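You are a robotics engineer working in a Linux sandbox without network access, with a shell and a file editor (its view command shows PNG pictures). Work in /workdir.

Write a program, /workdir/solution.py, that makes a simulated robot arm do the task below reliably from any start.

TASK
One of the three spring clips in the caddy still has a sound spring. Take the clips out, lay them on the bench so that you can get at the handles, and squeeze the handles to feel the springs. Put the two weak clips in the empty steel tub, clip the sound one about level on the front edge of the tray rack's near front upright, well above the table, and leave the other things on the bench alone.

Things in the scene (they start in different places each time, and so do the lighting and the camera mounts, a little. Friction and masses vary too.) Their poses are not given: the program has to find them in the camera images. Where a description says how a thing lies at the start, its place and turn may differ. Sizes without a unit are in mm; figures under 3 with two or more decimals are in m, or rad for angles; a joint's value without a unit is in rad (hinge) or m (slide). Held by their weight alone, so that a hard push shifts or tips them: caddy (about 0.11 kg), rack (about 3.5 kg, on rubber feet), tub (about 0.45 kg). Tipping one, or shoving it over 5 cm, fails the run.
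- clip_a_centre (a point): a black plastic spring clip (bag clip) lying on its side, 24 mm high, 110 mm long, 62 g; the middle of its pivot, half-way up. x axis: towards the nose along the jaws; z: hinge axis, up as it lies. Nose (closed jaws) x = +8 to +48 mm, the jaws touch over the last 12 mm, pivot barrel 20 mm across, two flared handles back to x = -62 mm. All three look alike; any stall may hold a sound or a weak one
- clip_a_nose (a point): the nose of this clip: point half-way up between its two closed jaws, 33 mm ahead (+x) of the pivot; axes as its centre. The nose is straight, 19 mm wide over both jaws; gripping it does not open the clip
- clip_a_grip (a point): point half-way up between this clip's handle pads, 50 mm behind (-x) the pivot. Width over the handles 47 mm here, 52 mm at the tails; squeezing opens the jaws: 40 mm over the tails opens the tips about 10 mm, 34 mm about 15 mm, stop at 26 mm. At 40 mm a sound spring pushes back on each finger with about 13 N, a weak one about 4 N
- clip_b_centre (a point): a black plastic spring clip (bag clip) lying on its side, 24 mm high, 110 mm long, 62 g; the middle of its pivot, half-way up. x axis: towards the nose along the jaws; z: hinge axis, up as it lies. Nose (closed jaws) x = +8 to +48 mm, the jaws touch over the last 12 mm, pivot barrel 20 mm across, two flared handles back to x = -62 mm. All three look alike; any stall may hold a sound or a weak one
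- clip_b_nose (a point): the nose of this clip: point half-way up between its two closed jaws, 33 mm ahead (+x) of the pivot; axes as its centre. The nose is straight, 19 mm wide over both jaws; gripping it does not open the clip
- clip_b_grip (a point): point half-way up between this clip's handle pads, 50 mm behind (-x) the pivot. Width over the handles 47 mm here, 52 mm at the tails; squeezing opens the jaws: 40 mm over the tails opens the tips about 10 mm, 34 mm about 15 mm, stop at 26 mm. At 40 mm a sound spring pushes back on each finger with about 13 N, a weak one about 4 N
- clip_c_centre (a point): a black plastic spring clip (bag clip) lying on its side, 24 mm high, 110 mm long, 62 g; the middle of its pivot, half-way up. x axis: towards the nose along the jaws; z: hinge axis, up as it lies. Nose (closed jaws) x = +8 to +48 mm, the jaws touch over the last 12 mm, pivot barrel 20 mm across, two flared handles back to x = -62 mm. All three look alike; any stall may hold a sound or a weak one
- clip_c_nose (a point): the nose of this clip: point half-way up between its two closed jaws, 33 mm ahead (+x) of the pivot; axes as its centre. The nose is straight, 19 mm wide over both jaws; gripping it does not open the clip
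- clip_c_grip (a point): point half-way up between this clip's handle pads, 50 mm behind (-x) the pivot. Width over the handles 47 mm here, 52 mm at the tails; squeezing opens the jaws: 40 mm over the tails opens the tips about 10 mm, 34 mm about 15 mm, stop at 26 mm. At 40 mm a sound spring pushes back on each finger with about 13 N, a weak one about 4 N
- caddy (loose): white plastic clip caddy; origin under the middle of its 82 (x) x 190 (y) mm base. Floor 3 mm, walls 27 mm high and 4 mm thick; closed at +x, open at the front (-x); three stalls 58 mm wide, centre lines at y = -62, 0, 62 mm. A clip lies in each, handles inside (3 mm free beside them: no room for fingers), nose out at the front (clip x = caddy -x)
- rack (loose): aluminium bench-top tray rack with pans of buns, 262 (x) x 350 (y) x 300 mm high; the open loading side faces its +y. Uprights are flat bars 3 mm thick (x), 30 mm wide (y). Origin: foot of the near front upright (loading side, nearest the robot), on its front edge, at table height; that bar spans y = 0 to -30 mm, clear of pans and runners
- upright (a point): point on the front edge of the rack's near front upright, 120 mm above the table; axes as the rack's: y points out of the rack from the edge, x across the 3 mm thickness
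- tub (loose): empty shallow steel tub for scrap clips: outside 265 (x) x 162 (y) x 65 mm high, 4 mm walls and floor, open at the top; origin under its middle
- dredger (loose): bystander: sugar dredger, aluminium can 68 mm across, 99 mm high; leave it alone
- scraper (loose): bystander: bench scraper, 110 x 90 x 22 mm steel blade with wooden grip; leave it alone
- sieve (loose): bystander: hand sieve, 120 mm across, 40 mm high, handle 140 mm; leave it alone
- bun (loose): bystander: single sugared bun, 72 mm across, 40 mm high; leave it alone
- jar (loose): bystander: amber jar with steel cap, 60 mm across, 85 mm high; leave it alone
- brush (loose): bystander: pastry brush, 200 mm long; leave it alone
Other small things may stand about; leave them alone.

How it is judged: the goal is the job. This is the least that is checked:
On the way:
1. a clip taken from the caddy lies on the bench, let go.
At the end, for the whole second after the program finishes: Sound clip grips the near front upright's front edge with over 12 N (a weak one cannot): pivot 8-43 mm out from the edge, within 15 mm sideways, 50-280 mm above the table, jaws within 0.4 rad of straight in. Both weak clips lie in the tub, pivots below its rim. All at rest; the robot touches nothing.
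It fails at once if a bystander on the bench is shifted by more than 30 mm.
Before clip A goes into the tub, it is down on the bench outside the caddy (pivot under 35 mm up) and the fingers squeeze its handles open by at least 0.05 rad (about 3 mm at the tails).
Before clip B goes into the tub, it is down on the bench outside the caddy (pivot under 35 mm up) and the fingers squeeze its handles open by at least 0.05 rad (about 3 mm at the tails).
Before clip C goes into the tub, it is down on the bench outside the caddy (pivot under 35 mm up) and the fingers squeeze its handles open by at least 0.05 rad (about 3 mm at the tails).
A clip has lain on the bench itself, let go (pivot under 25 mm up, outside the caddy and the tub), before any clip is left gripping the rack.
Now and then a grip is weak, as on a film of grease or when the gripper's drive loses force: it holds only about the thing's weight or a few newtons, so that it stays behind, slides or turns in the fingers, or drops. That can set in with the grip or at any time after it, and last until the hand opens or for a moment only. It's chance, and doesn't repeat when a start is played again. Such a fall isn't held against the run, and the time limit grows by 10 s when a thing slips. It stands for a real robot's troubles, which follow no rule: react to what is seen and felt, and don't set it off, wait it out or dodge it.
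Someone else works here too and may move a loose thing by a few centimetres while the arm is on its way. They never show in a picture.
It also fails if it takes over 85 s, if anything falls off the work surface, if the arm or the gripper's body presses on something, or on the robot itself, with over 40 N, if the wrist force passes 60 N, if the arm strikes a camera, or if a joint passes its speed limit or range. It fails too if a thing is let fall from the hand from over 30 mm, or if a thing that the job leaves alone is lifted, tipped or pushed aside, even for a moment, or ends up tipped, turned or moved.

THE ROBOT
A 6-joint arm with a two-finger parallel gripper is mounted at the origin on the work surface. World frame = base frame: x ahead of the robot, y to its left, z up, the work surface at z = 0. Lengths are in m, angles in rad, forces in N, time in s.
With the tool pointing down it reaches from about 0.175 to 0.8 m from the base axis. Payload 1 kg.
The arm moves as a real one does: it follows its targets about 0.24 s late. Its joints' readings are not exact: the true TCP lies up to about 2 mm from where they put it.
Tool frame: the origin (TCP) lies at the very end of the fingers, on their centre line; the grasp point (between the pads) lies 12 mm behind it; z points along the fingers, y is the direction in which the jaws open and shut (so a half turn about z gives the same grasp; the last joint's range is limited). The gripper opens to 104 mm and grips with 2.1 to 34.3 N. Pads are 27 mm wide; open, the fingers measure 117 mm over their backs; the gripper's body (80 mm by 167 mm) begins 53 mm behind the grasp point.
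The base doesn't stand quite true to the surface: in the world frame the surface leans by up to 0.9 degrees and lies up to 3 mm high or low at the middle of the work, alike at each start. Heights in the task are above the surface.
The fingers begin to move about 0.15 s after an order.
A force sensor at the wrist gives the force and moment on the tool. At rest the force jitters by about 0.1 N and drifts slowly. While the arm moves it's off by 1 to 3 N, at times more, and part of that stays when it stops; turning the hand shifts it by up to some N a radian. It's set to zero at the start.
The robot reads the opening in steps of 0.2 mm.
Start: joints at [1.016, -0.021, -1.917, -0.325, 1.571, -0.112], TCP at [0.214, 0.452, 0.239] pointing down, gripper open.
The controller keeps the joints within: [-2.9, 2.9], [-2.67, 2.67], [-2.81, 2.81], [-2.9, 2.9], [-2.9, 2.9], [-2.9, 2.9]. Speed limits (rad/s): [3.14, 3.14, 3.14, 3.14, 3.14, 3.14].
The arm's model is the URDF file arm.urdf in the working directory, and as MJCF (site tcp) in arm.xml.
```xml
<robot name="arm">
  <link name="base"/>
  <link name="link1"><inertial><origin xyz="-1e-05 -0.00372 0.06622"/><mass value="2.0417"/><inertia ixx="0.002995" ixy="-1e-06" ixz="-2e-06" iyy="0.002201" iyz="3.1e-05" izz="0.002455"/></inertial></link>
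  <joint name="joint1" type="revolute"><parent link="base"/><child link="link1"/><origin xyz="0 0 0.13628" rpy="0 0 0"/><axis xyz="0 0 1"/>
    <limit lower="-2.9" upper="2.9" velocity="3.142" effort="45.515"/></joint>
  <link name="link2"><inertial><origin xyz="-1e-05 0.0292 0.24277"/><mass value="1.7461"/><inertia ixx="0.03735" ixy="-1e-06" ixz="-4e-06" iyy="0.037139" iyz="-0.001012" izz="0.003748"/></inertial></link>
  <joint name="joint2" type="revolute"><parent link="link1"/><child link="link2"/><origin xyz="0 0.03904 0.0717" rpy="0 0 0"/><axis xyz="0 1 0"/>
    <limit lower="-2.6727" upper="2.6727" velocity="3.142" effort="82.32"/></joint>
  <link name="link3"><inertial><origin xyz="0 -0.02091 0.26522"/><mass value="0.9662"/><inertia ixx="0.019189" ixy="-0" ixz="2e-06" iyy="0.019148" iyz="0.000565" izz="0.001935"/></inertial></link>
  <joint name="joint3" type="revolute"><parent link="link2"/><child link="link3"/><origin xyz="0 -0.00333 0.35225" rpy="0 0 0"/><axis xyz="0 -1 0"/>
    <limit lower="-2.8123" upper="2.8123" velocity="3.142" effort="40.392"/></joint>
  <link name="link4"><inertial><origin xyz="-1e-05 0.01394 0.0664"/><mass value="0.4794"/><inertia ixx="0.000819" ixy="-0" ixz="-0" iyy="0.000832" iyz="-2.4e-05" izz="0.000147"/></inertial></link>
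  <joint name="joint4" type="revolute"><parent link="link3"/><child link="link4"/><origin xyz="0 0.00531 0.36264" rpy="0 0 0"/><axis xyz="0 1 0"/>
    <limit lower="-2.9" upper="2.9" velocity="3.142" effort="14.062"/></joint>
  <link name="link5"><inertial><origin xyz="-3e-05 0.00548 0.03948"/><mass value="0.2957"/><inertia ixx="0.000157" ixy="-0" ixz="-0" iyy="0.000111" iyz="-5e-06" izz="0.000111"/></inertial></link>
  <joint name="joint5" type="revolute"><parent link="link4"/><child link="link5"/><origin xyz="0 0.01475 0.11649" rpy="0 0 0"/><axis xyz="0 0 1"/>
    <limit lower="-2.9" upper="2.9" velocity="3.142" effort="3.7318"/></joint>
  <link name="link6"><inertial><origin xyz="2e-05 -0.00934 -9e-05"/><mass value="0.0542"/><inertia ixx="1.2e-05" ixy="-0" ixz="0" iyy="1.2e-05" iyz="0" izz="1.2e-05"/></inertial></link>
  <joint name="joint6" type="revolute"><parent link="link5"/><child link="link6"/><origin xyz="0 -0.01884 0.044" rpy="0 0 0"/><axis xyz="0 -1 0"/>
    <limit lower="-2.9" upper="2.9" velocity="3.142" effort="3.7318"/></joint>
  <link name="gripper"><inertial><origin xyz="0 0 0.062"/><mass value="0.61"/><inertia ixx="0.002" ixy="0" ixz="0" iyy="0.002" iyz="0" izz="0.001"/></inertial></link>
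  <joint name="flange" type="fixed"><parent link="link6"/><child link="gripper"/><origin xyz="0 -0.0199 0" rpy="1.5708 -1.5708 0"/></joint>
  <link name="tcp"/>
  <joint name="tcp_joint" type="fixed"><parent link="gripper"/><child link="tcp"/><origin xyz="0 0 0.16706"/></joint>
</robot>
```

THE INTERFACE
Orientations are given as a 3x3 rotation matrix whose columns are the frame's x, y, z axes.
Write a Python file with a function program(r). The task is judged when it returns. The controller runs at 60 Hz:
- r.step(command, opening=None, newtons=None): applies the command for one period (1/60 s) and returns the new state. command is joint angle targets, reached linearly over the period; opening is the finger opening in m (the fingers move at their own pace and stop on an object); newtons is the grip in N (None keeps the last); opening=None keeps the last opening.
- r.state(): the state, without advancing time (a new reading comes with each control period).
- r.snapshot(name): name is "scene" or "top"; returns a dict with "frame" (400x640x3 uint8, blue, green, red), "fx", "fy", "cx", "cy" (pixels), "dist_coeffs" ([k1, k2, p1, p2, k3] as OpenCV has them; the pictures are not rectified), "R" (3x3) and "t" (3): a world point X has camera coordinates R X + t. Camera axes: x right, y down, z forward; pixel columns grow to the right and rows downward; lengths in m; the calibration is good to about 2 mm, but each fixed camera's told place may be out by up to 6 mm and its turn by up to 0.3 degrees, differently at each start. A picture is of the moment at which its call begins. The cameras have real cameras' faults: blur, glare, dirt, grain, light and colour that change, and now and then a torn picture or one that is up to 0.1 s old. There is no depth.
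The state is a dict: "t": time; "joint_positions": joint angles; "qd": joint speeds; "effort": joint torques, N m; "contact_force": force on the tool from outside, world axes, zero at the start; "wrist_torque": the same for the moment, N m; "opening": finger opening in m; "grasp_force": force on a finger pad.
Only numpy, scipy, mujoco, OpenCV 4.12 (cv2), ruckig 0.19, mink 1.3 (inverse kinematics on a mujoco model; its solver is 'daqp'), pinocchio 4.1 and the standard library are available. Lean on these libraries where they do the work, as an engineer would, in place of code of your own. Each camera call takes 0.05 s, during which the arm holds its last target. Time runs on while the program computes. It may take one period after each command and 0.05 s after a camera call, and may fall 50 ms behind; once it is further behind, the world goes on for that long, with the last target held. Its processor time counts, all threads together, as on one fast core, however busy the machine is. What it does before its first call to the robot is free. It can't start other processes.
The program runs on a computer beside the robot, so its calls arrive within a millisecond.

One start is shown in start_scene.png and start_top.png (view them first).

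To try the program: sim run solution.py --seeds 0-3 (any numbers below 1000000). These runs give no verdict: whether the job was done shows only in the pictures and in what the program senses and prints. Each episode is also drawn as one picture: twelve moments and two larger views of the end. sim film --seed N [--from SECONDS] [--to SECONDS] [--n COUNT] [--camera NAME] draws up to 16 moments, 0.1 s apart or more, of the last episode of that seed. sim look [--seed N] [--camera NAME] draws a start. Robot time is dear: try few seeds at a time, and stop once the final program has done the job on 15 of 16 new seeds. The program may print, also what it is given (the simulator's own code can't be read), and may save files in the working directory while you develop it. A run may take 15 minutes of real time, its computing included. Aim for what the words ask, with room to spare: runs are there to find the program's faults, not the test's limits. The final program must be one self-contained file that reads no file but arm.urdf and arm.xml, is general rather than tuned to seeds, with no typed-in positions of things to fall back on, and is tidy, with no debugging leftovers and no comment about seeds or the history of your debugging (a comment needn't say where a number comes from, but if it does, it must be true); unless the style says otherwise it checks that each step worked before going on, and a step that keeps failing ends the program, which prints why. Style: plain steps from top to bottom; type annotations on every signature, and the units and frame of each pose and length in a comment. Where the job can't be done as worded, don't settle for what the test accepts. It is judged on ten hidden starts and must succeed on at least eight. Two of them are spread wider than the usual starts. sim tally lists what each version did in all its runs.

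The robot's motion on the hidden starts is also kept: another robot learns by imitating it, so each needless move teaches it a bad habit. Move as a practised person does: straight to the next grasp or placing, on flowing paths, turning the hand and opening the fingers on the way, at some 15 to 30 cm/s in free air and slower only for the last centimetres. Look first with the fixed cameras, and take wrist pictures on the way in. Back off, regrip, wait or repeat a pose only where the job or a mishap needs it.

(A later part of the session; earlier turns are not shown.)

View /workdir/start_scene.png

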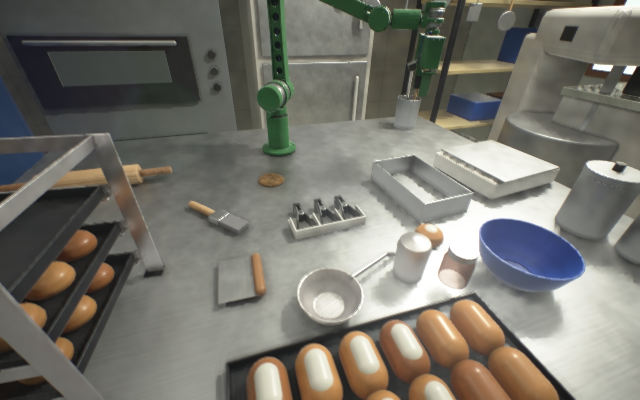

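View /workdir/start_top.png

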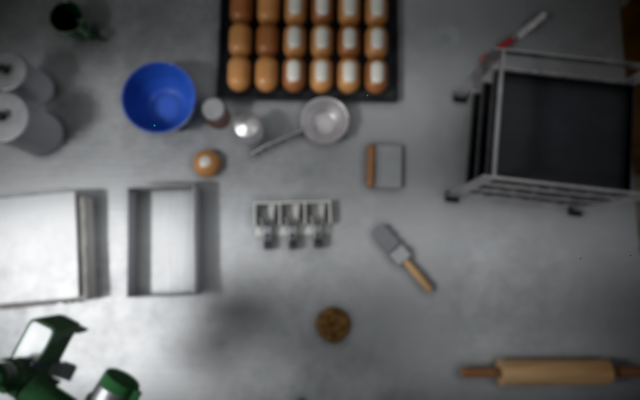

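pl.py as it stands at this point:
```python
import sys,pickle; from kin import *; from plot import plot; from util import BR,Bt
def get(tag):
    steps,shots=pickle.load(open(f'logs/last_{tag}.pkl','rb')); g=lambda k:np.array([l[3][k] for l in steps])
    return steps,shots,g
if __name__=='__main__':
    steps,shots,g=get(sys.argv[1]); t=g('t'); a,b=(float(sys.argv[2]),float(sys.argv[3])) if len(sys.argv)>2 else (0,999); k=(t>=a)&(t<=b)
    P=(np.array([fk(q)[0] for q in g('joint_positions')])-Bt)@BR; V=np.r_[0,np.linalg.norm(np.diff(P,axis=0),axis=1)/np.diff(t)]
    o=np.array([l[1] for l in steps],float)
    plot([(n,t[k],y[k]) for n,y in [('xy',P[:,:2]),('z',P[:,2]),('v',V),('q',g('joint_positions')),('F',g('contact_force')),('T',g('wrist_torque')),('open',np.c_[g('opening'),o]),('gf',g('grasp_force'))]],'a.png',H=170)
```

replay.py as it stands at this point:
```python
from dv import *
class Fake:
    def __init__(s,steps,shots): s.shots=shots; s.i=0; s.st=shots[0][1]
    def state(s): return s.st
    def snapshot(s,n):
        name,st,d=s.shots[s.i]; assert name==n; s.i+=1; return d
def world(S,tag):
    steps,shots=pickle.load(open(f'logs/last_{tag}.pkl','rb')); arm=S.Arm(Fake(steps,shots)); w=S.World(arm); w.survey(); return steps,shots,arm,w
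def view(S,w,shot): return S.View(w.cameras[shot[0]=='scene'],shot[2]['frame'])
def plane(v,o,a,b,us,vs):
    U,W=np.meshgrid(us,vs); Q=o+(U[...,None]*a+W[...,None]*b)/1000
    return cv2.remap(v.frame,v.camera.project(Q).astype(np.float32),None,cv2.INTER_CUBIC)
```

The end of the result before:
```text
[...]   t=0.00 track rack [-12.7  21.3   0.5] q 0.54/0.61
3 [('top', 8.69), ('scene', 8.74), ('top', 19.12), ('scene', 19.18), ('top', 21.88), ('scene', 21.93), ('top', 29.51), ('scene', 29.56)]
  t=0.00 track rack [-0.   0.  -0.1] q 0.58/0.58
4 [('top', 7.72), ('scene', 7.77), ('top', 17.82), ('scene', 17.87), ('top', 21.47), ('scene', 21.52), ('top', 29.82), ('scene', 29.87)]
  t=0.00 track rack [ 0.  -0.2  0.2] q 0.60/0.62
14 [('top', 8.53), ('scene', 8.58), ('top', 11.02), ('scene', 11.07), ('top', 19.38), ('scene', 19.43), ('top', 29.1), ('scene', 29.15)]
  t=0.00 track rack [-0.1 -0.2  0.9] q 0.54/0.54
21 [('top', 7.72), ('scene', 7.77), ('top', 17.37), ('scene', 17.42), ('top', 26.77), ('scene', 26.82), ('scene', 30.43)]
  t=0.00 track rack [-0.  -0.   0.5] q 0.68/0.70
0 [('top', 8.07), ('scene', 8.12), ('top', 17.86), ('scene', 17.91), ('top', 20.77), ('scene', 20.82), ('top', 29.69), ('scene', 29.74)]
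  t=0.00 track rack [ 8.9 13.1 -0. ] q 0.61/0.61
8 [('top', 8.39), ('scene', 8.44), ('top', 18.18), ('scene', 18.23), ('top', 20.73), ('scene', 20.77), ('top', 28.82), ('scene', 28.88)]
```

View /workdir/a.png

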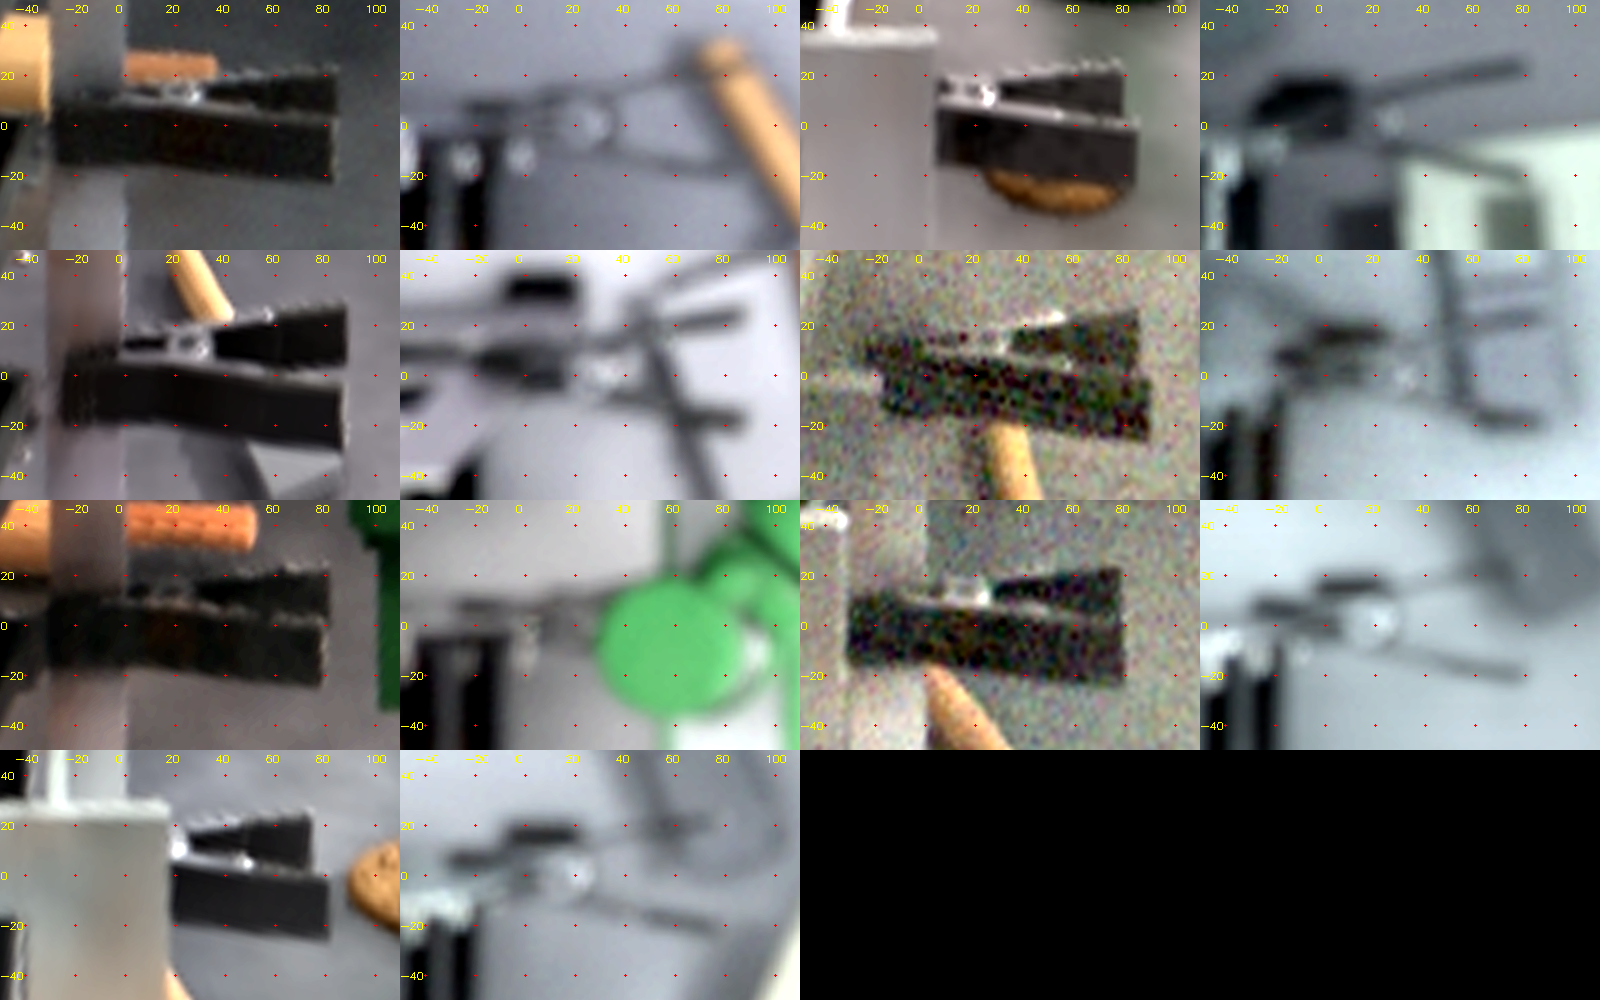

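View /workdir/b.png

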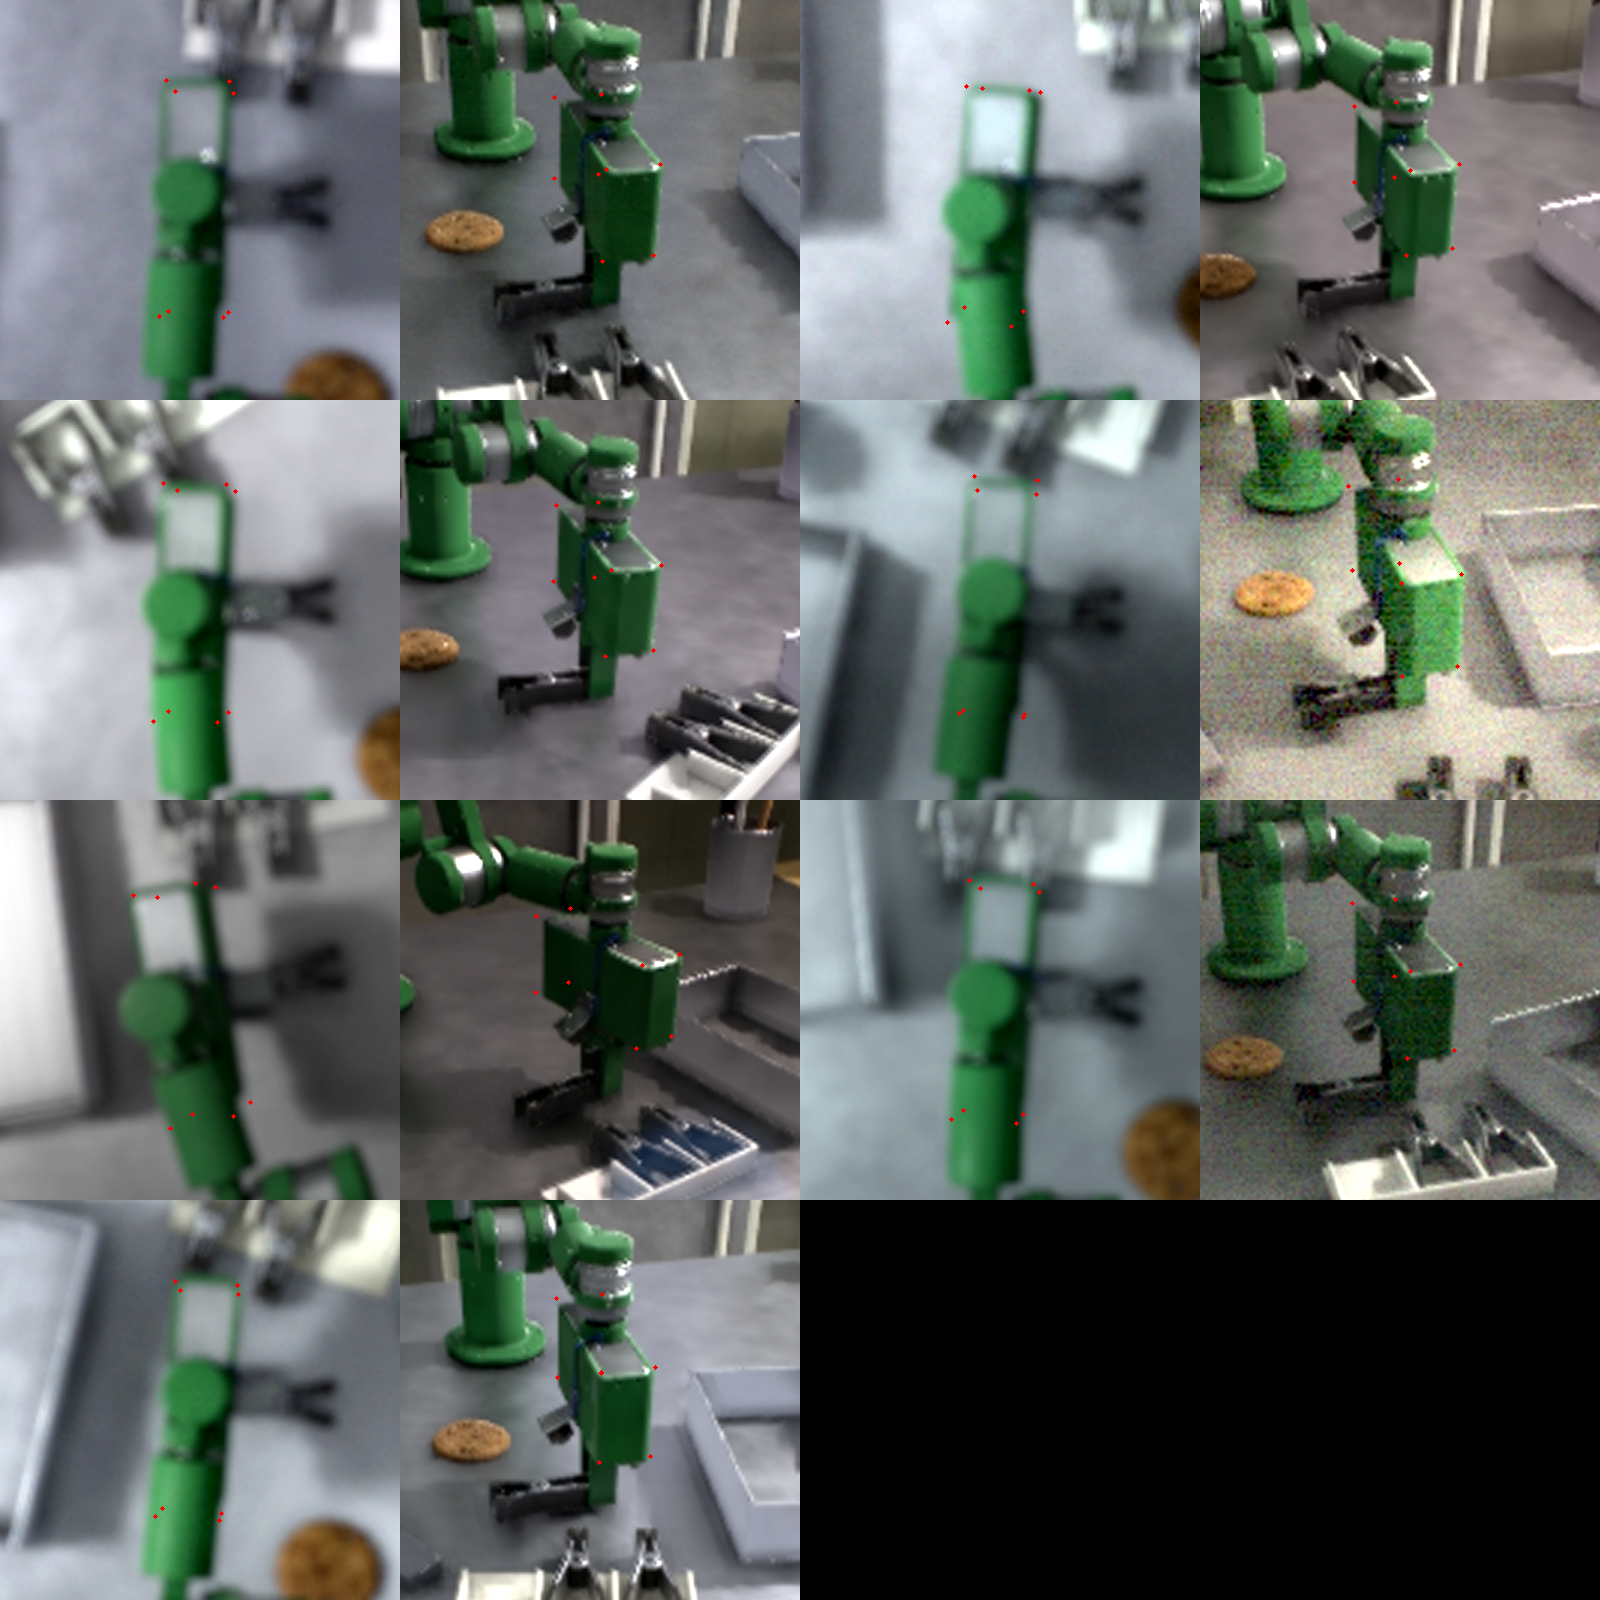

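```bash
cd /workdir; cat > t8.py <<'E'
from pl import *
import re
rows=[]
for tag in sys.argv[1:]:
    steps,shots,g=get(tag); t=g('t'); t0=float(re.findall(r't=([\d.]+) rack',open(f'logs/out_{tag}.txt').read())[-1])
    k=(t>t0-1.5)&(t<t0+1.5); F=g('contact_force')[k]; T=g('wrist_torque')[k]; o=g('opening')[k]*1000
    b=(t[k]>t0)&(t[k]<t0+.4); F=F-F[b].mean(0); T=T-T[b].mean(0)
    j=(o>27)&(o<54); print(tag,' '.join(f'{a:.0f}:{f:.1f}/{m:.2f}' for a,f,m in zip(o[j][::2],F[j,0][::2],T[j,2][::2])))
    rows.append((tag,t[k],np.c_[F,T[:,2]*10,o/20]))
plot(rows,'a.png')
E
python t8.py 10 3 4 14 21 0 8
```

View /workdir/a.png

```text
10 27:0.0/-0.01 28:0.0/0.00 29:-0.0/0.00 31:0.0/-0.01 32:0.1/0.01 33:-0.0/-0.02 34:-0.6/-0.03 36:-0.8/-0.03 37:-0.5/-0.03 38:-0.6/-0.03 40:-0.4/-0.03 41:-0.0/-0.00 42:-0.3/-0.01 44:-0.2/-0.03 45:-0.6/-0.07 46:-1.2/-0.10 48:-1.4/-0.13 49:-0.3/-0.02 50:-0.1/0.00 52:-0.1/0.00 53:0.0/-0.00
3 27:-0.0/-0.00 28:-0.0/-0.01 29:-0.1/0.01 31:-0.0/-0.01 32:0.0/0.01 33:0.0/0.00 34:-0.2/-0.02 36:-1.1/-0.09 37:-1.4/-0.13 38:-1.4/-0.17 40:-2.2/-0.23 41:-3.0/-0.27 42:-3.3/-0.30 44:-3.2/-0.32 45:-2.9/-0.28 46:-2.8/-0.27 48:-2.7/-0.29 49:0.1/-0.00 50:0.5/0.07 52:0.1/0.00 53:-0.1/0.00
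4 27:0.2/0.01 28:0.2/0.01 29:0.1/0.00 31:0.0/0.00 32:0.2/0.00 33:0.1/0.01 34:0.2/-0.01 36:0.3/0.01 37:0.2/0.01 38:0.9/0.05 40:2.0/0.12 41:2.2/0.15 42:2.5/0.21 44:2.5/0.23 45:2.7/0.23 46:2.9/0.25 48:2.9/0.22 49:0.5/0.02 50:0.6/-0.01 52:0.2/0.00 53:0.1/-0.00
14 27:0.0/0.00 28:0.1/0.01 29:0.1/0.01 31:0.1/0.00 32:-0.0/0.00 33:0.0/0.00 34:-0.0/-0.00 36:-0.1/0.00 37:-0.4/-0.05 38:-0.8/-0.07 40:-1.4/-0.11 41:-1.8/-0.16 42:-2.3/-0.20 44:-2.8/-0.23 45:-3.1/-0.26 46:-2.8/-0.28 48:-2.9/-0.26 49:-0.3/-0.02 50:0.2/-0.00 52:-0.1/0.01 53:-0.2/-0.00
21 28:-0.6/-0.06 29:-1.1/-0.08 30:-1.3/-0.10 31:-1.9/-0.15 32:-2.3/-0.19 34:-2.6/-0.21 35:-2.7/-0.23 36:-3.0/-0.30 38:-2.7/-0.29 39:-2.9/-0.30 40:-2.7/-0.31 42:-2.9/-0.29 43:-2.6/-0.25 44:-2.5/-0.26 46:-2.6/-0.25 47:-2.6/-0.25 48:-1.5/-0.03 49:-0.3/0.02 51:-0.6/0.06 52:-0.6/0.06 53:-0.4/0.06
0 28:-0.7/-0.06 29:-0.8/-0.06 30:-0.5/-0.07 31:-1.4/-0.09 32:-2.2/-0.15 34:-2.4/-0.16 35:-2.4/-0.17 36:-2.4/-0.21 38:-2.6/-0.28 39:-2.8/-0.27 40:-2.7/-0.26 42:-2.6/-0.26 43:-2.2/-0.25 44:-2.3/-0.26 46:-1.9/-0.25 47:-2.1/-0.23 48:-1.3/-0.06 49:0.3/0.16 51:-0.1/0.03 52:-0.3/0.05 53:-0.3/0.05
8 28:-0.5/-0.04 29:-0.6/-0.03 30:-0.5/-0.04 31:-0.8/-0.08 32:-1.5/-0.11 34:-1.6/-0.12 35:-1.9/-0.13 36:-1.9/-0.18 38:-2.2/-0.24 39:-3.1/-0.29 40:-3.0/-0.29 42:-2.7/-0.29 43:-3.1/-0.28 44:-2.7/-0.26 46:-2.6/-0.27 47:-2.3/-0.25 48:-2.0/-0.11 49:-0.9/0.01 51:-0.7/0.03 52:-0.3/0.01 53:-0.2/0.03
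```

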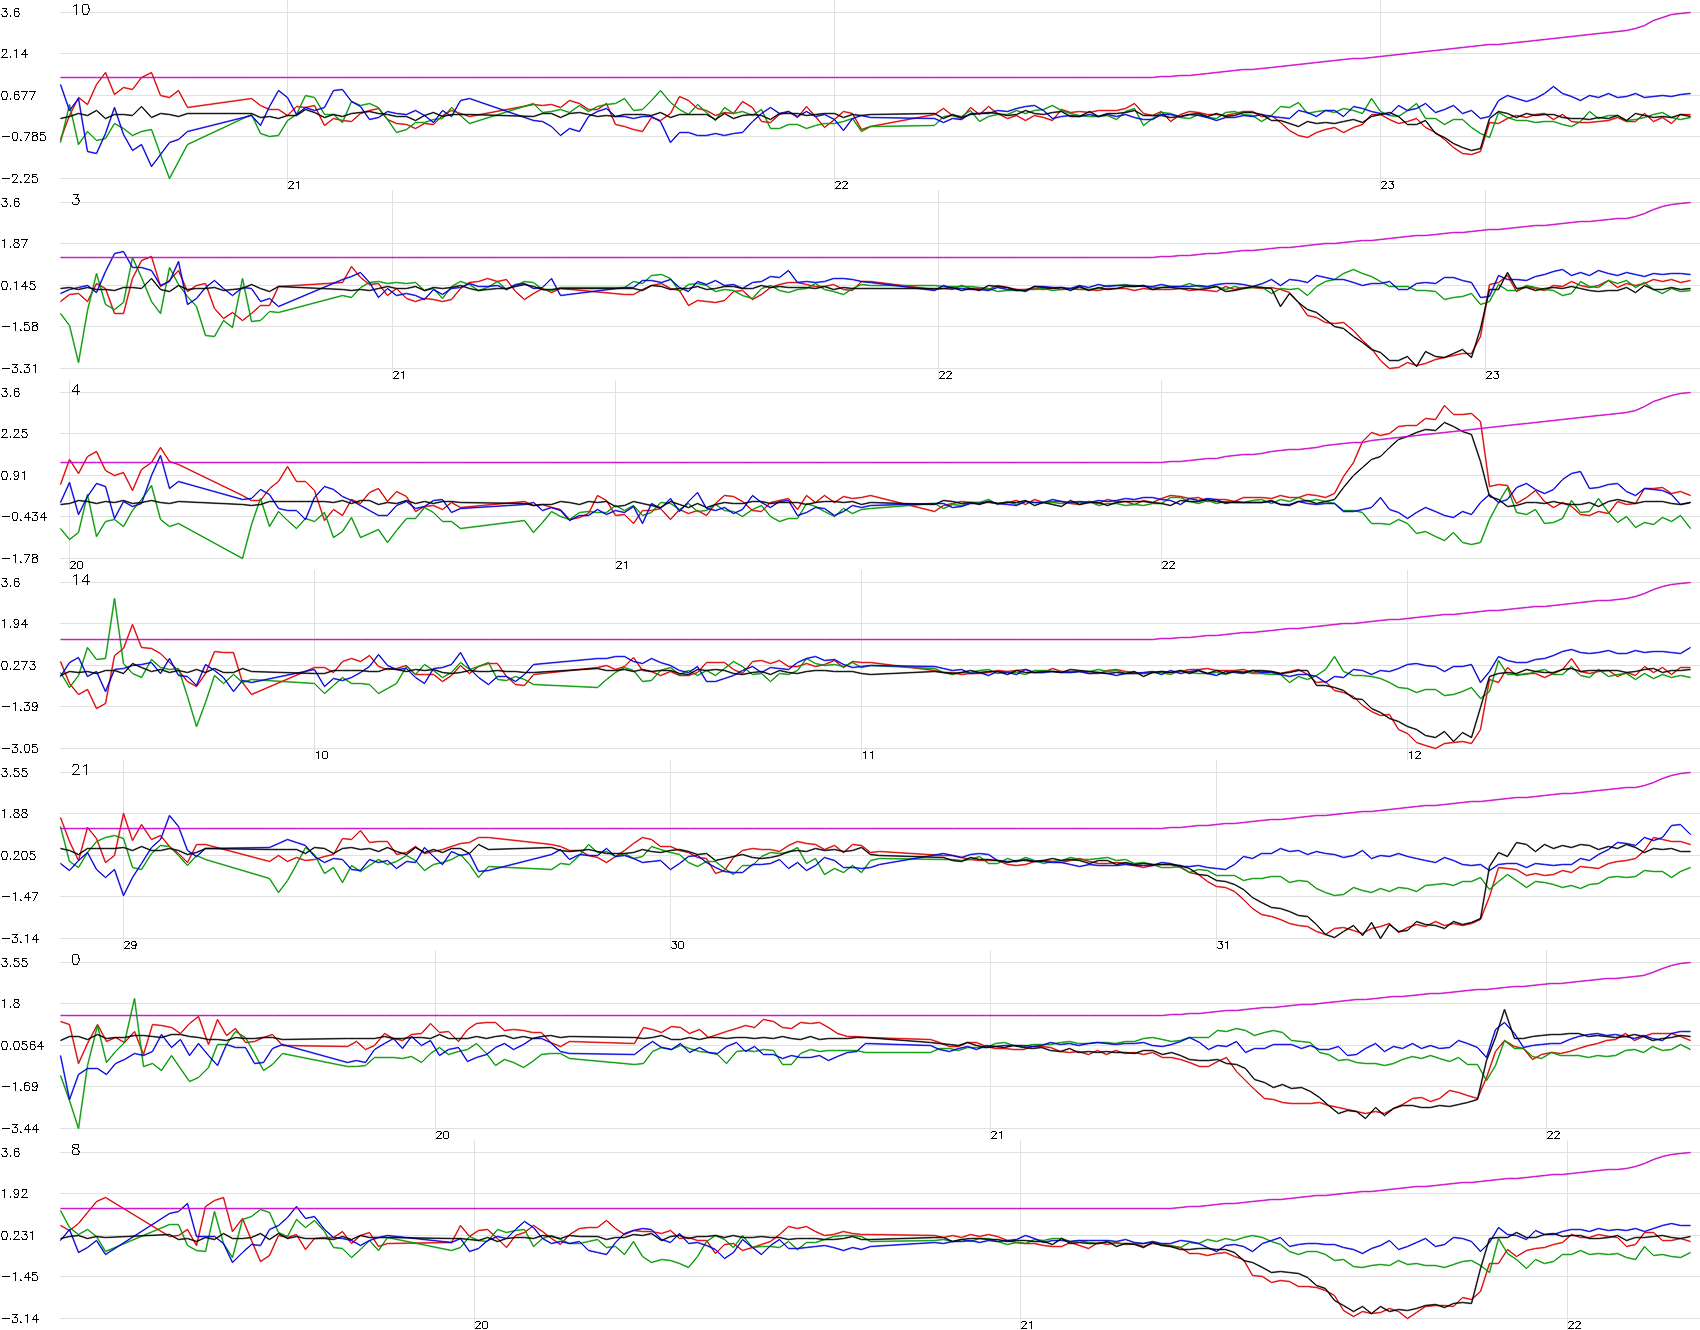

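```bash
cd /workdir; cat > t9.py <<'E'
from replay import *
S=mod(); import collections
X,Y,Z=np.eye(3)
def hand_marks(W=22.5,L=82,z0=-76,z1=-158,w=19,l=78.5,z2=-159):
    G=[]
    def m(name,*a,**k):
        r=S.marks_along(*a,**k); G.append(np.c_[r,np.full(len(r),len(G))]); N.append(name)
    for s in (-1,1):
        for z,b in ((z0,-Z),(z1,Z)):
            m(f'side{s} z{z}',(s*W,-76,z),(s*W,76,z),S.STEP,S.SCENE,b,s*X,piece=15); m(f'end{s} z{z}',(-18,s*L,z),(18,s*L,z),S.STEP,S.SCENE,b,s*Y,piece=12)
        for u in (-1,1):
            m(f'sidev{s}{u}',(s*(W-1),u*(L-1),z0-4),(s*(W-1),u*(L-1),z1+4),S.STEP,S.SCENE,-u*Y,s*X,piece=15)
            m(f'endv{s}{u}',(u*(W-1),s*(L-1),z0-4),(u*(W-1),s*(L-1),z1+4),S.STEP,S.SCENE,-u*X,s*Y,piece=15)
            m(f'plate{s}{u}',(s*w,u*35,z2),(s*w,u*74,z2),S.STEP,S.TOP,s*X,piece=10)
        m(f'plateend{s}',(-15,s*l,z2),(15,s*l,z2),S.STEP,S.TOP,s*Y,piece=8)
    return np.vstack(G)
N=[]; HM=hand_marks()
def world_marks(p,A):
    m=HM.copy(); m[:,:12]=(m[:,:12].reshape(-1,3)@A.T).reshape(-1,12); m[:,:3]+=p; return m
R=collections.defaultdict(list); acc={}
for tag,e in zip((10,3,4,14,21,0,8),(1.3,4.2,-3.2,3.5,6.5,6.3,6.2)):
    steps,shots,arm,w=world(S,tag); rest=[shots[1]]+[s for s in shots[6:] if abs(s[1]['qd']).max()<.03 and s[1]['opening']<.03]
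    obs=[]
    for s in rest:
        arm.state=s[1]; p,A=arm.tool(); obs.append((view(S,w,s),world_marks(p,A),p,A))
    p0=np.array([t.pose for t in w.things])
    for reach in (3,2):
        P=S.calibrate(w.cameras,w.sightings,[v.match(m,np.zeros(3),reach,True) for v,m,_,_ in obs])
    print(tag,e,(1000*(np.array(P)-p0)).round(1).tolist())
    for v,m,p,A in obs[1:]:
        vm,uv,_,nrm=v.lay_out(m,np.zeros(3)); f=v.match(m,np.zeros(3),3,True); miss=f.offsets-(uv*nrm).sum(1)
        sc=((v.camera.project(vm[:,:3]+1e-3*vm[:,6:9])-uv)*nrm).sum(1)
        for i in range(len(vm)): R[int(vm[i,14])].append((miss[i]/sc[i],f.weights[i],sc[i]))
        if v.camera.name=='top': k=('top',); im=plane(v,p-.159*A[:,2],A[:,0],A[:,1],np.arange(-60,60,.25),np.arange(-100,100,.25))
        else: k=('s',); im=plane(v,p+.082*A[:,1],A[:,0],A[:,2],np.arange(-60,60,.25),np.arange(-180,20,.25))
        acc[k]=acc.get(k,0)+im/np.median(im)
for g,a in sorted(R.items()):
    a=np.array(a); ok=a[:,1]>.5
    if ok.sum()>3: print(N[g],len(a),'toward green: med %.1f sd %.1f w %.2f px/mm %.2f'%(np.median(a[ok,0]),np.subtract(*np.percentile(a[ok,0],[75,25]))/1.35,a[:,1].mean(),a[:,2].mean()))
cv2.imwrite('a.png',np.hstack([ticks(norm(acc['top',]),np.arange(-60,60,.25),np.arange(-100,100,.25),10),ticks(norm(acc['s',]),np.arange(-60,60,.25),np.arange(-180,20,.25),10)]))
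E
python t9.py
```

View /workdir/a.png

```text
10 1.3 [[-0.3, -3.6, 0.9], [-1.0, -3.7, -0.4], [-0.1, -3.8, 1.9]]
3 4.2 [[-0.4, -0.3, -0.6], [-0.7, 0.3, -0.9], [-0.2, -0.5, -0.4]]
4 -3.2 [[0.6, -2.1, -1.2], [0.3, -1.8, -0.6], [0.8, -2.4, 0.4]]
14 3.5 [[0.7, -5.0, -1.7], [0.9, -5.0, -0.2], [0.4, -4.9, 0.6]]
21 6.5 [[-3.4, -2.5, -1.2], [-4.1, -2.7, -1.5], [-2.9, -2.6, 2.0]]
0 6.3 [[-2.5, 0.5, 0.4], [-3.0, 0.5, -0.6], [-2.3, 0.4, 1.2]]
8 6.2 [[-3.4, 1.0, 0.1], [-3.6, 1.4, 0.1], [-3.1, 0.5, 0.7]]
side-1 z-76 250 toward green: med -2.3 sd 5.6 w 0.67 px/mm 0.17
side-1 z-158 250 toward green: med -2.4 sd 4.3 w 0.72 px/mm 0.21
sidev-1-1 125 toward green: med 1.6 sd 3.7 w 0.76 px/mm 0.10
plate-1-1 104 toward green: med -0.4 sd 1.3 w 0.12 px/mm 0.49
sidev-11 125 toward green: med -7.5 sd 12.2 w 0.15 px/mm 0.14
plate-11 104 toward green: med -0.7 sd 0.9 w 0.62 px/mm 0.48
plateend-1 104 toward green: med -2.6 sd 0.7 w 0.14 px/mm 0.49
side1 z-76 20 toward green: med 6.9 sd 66.2 w 0.81 px/mm 0.01
end1 z-76 81 toward green: med -3.0 sd 0.8 w 0.75 px/mm 0.35
side1 z-158 20 toward green: med -391.0 sd 359.6 w 0.39 px/mm 0.02
end1 z-158 81 toward green: med 0.8 sd 0.8 w 0.72 px/mm 0.41
sidev1-1 10 toward green: med -271.1 sd 384.8 w 0.78 px/mm 0.01
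endv1-1 135 toward green: med -2.4 sd 3.6 w 0.55 px/mm 0.41
plate1-1 104 toward green: med 3.6 sd 3.5 w 0.15 px/mm 0.49
endv11 135 toward green: med 0.2 sd 0.5 w 0.82 px/mm 0.39
plate11 104 toward green: med -2.2 sd 1.8 w 0.55 px/mm 0.48
plateend1 104 toward green: med -0.9 sd 0.6 w 0.53 px/mm 0.48
```

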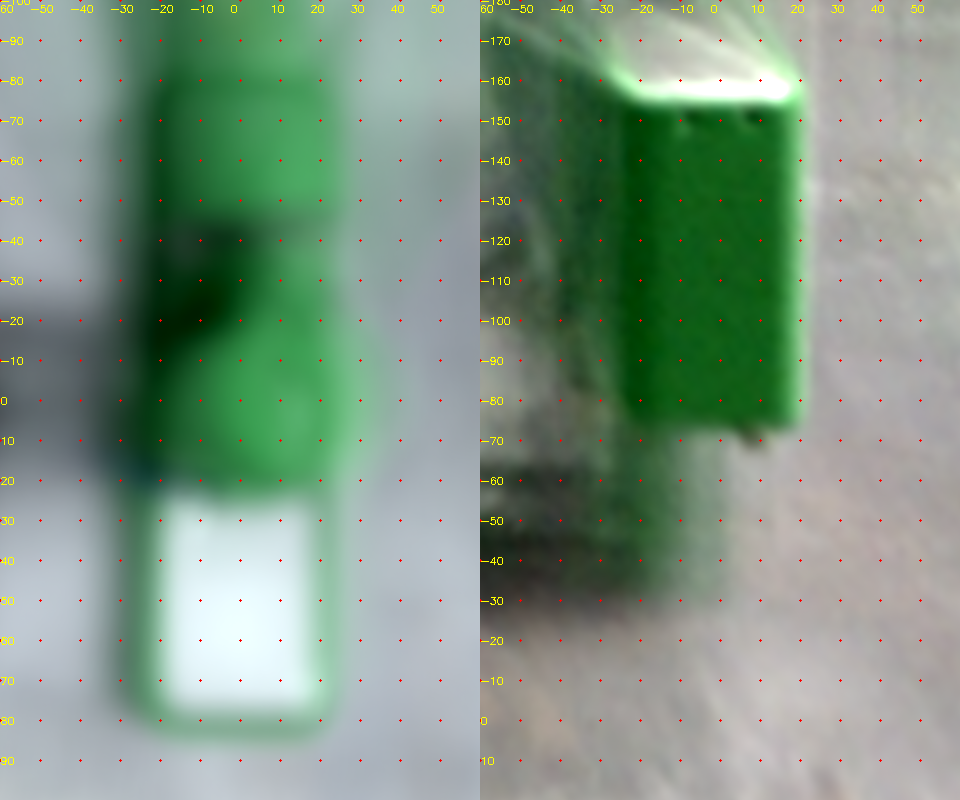

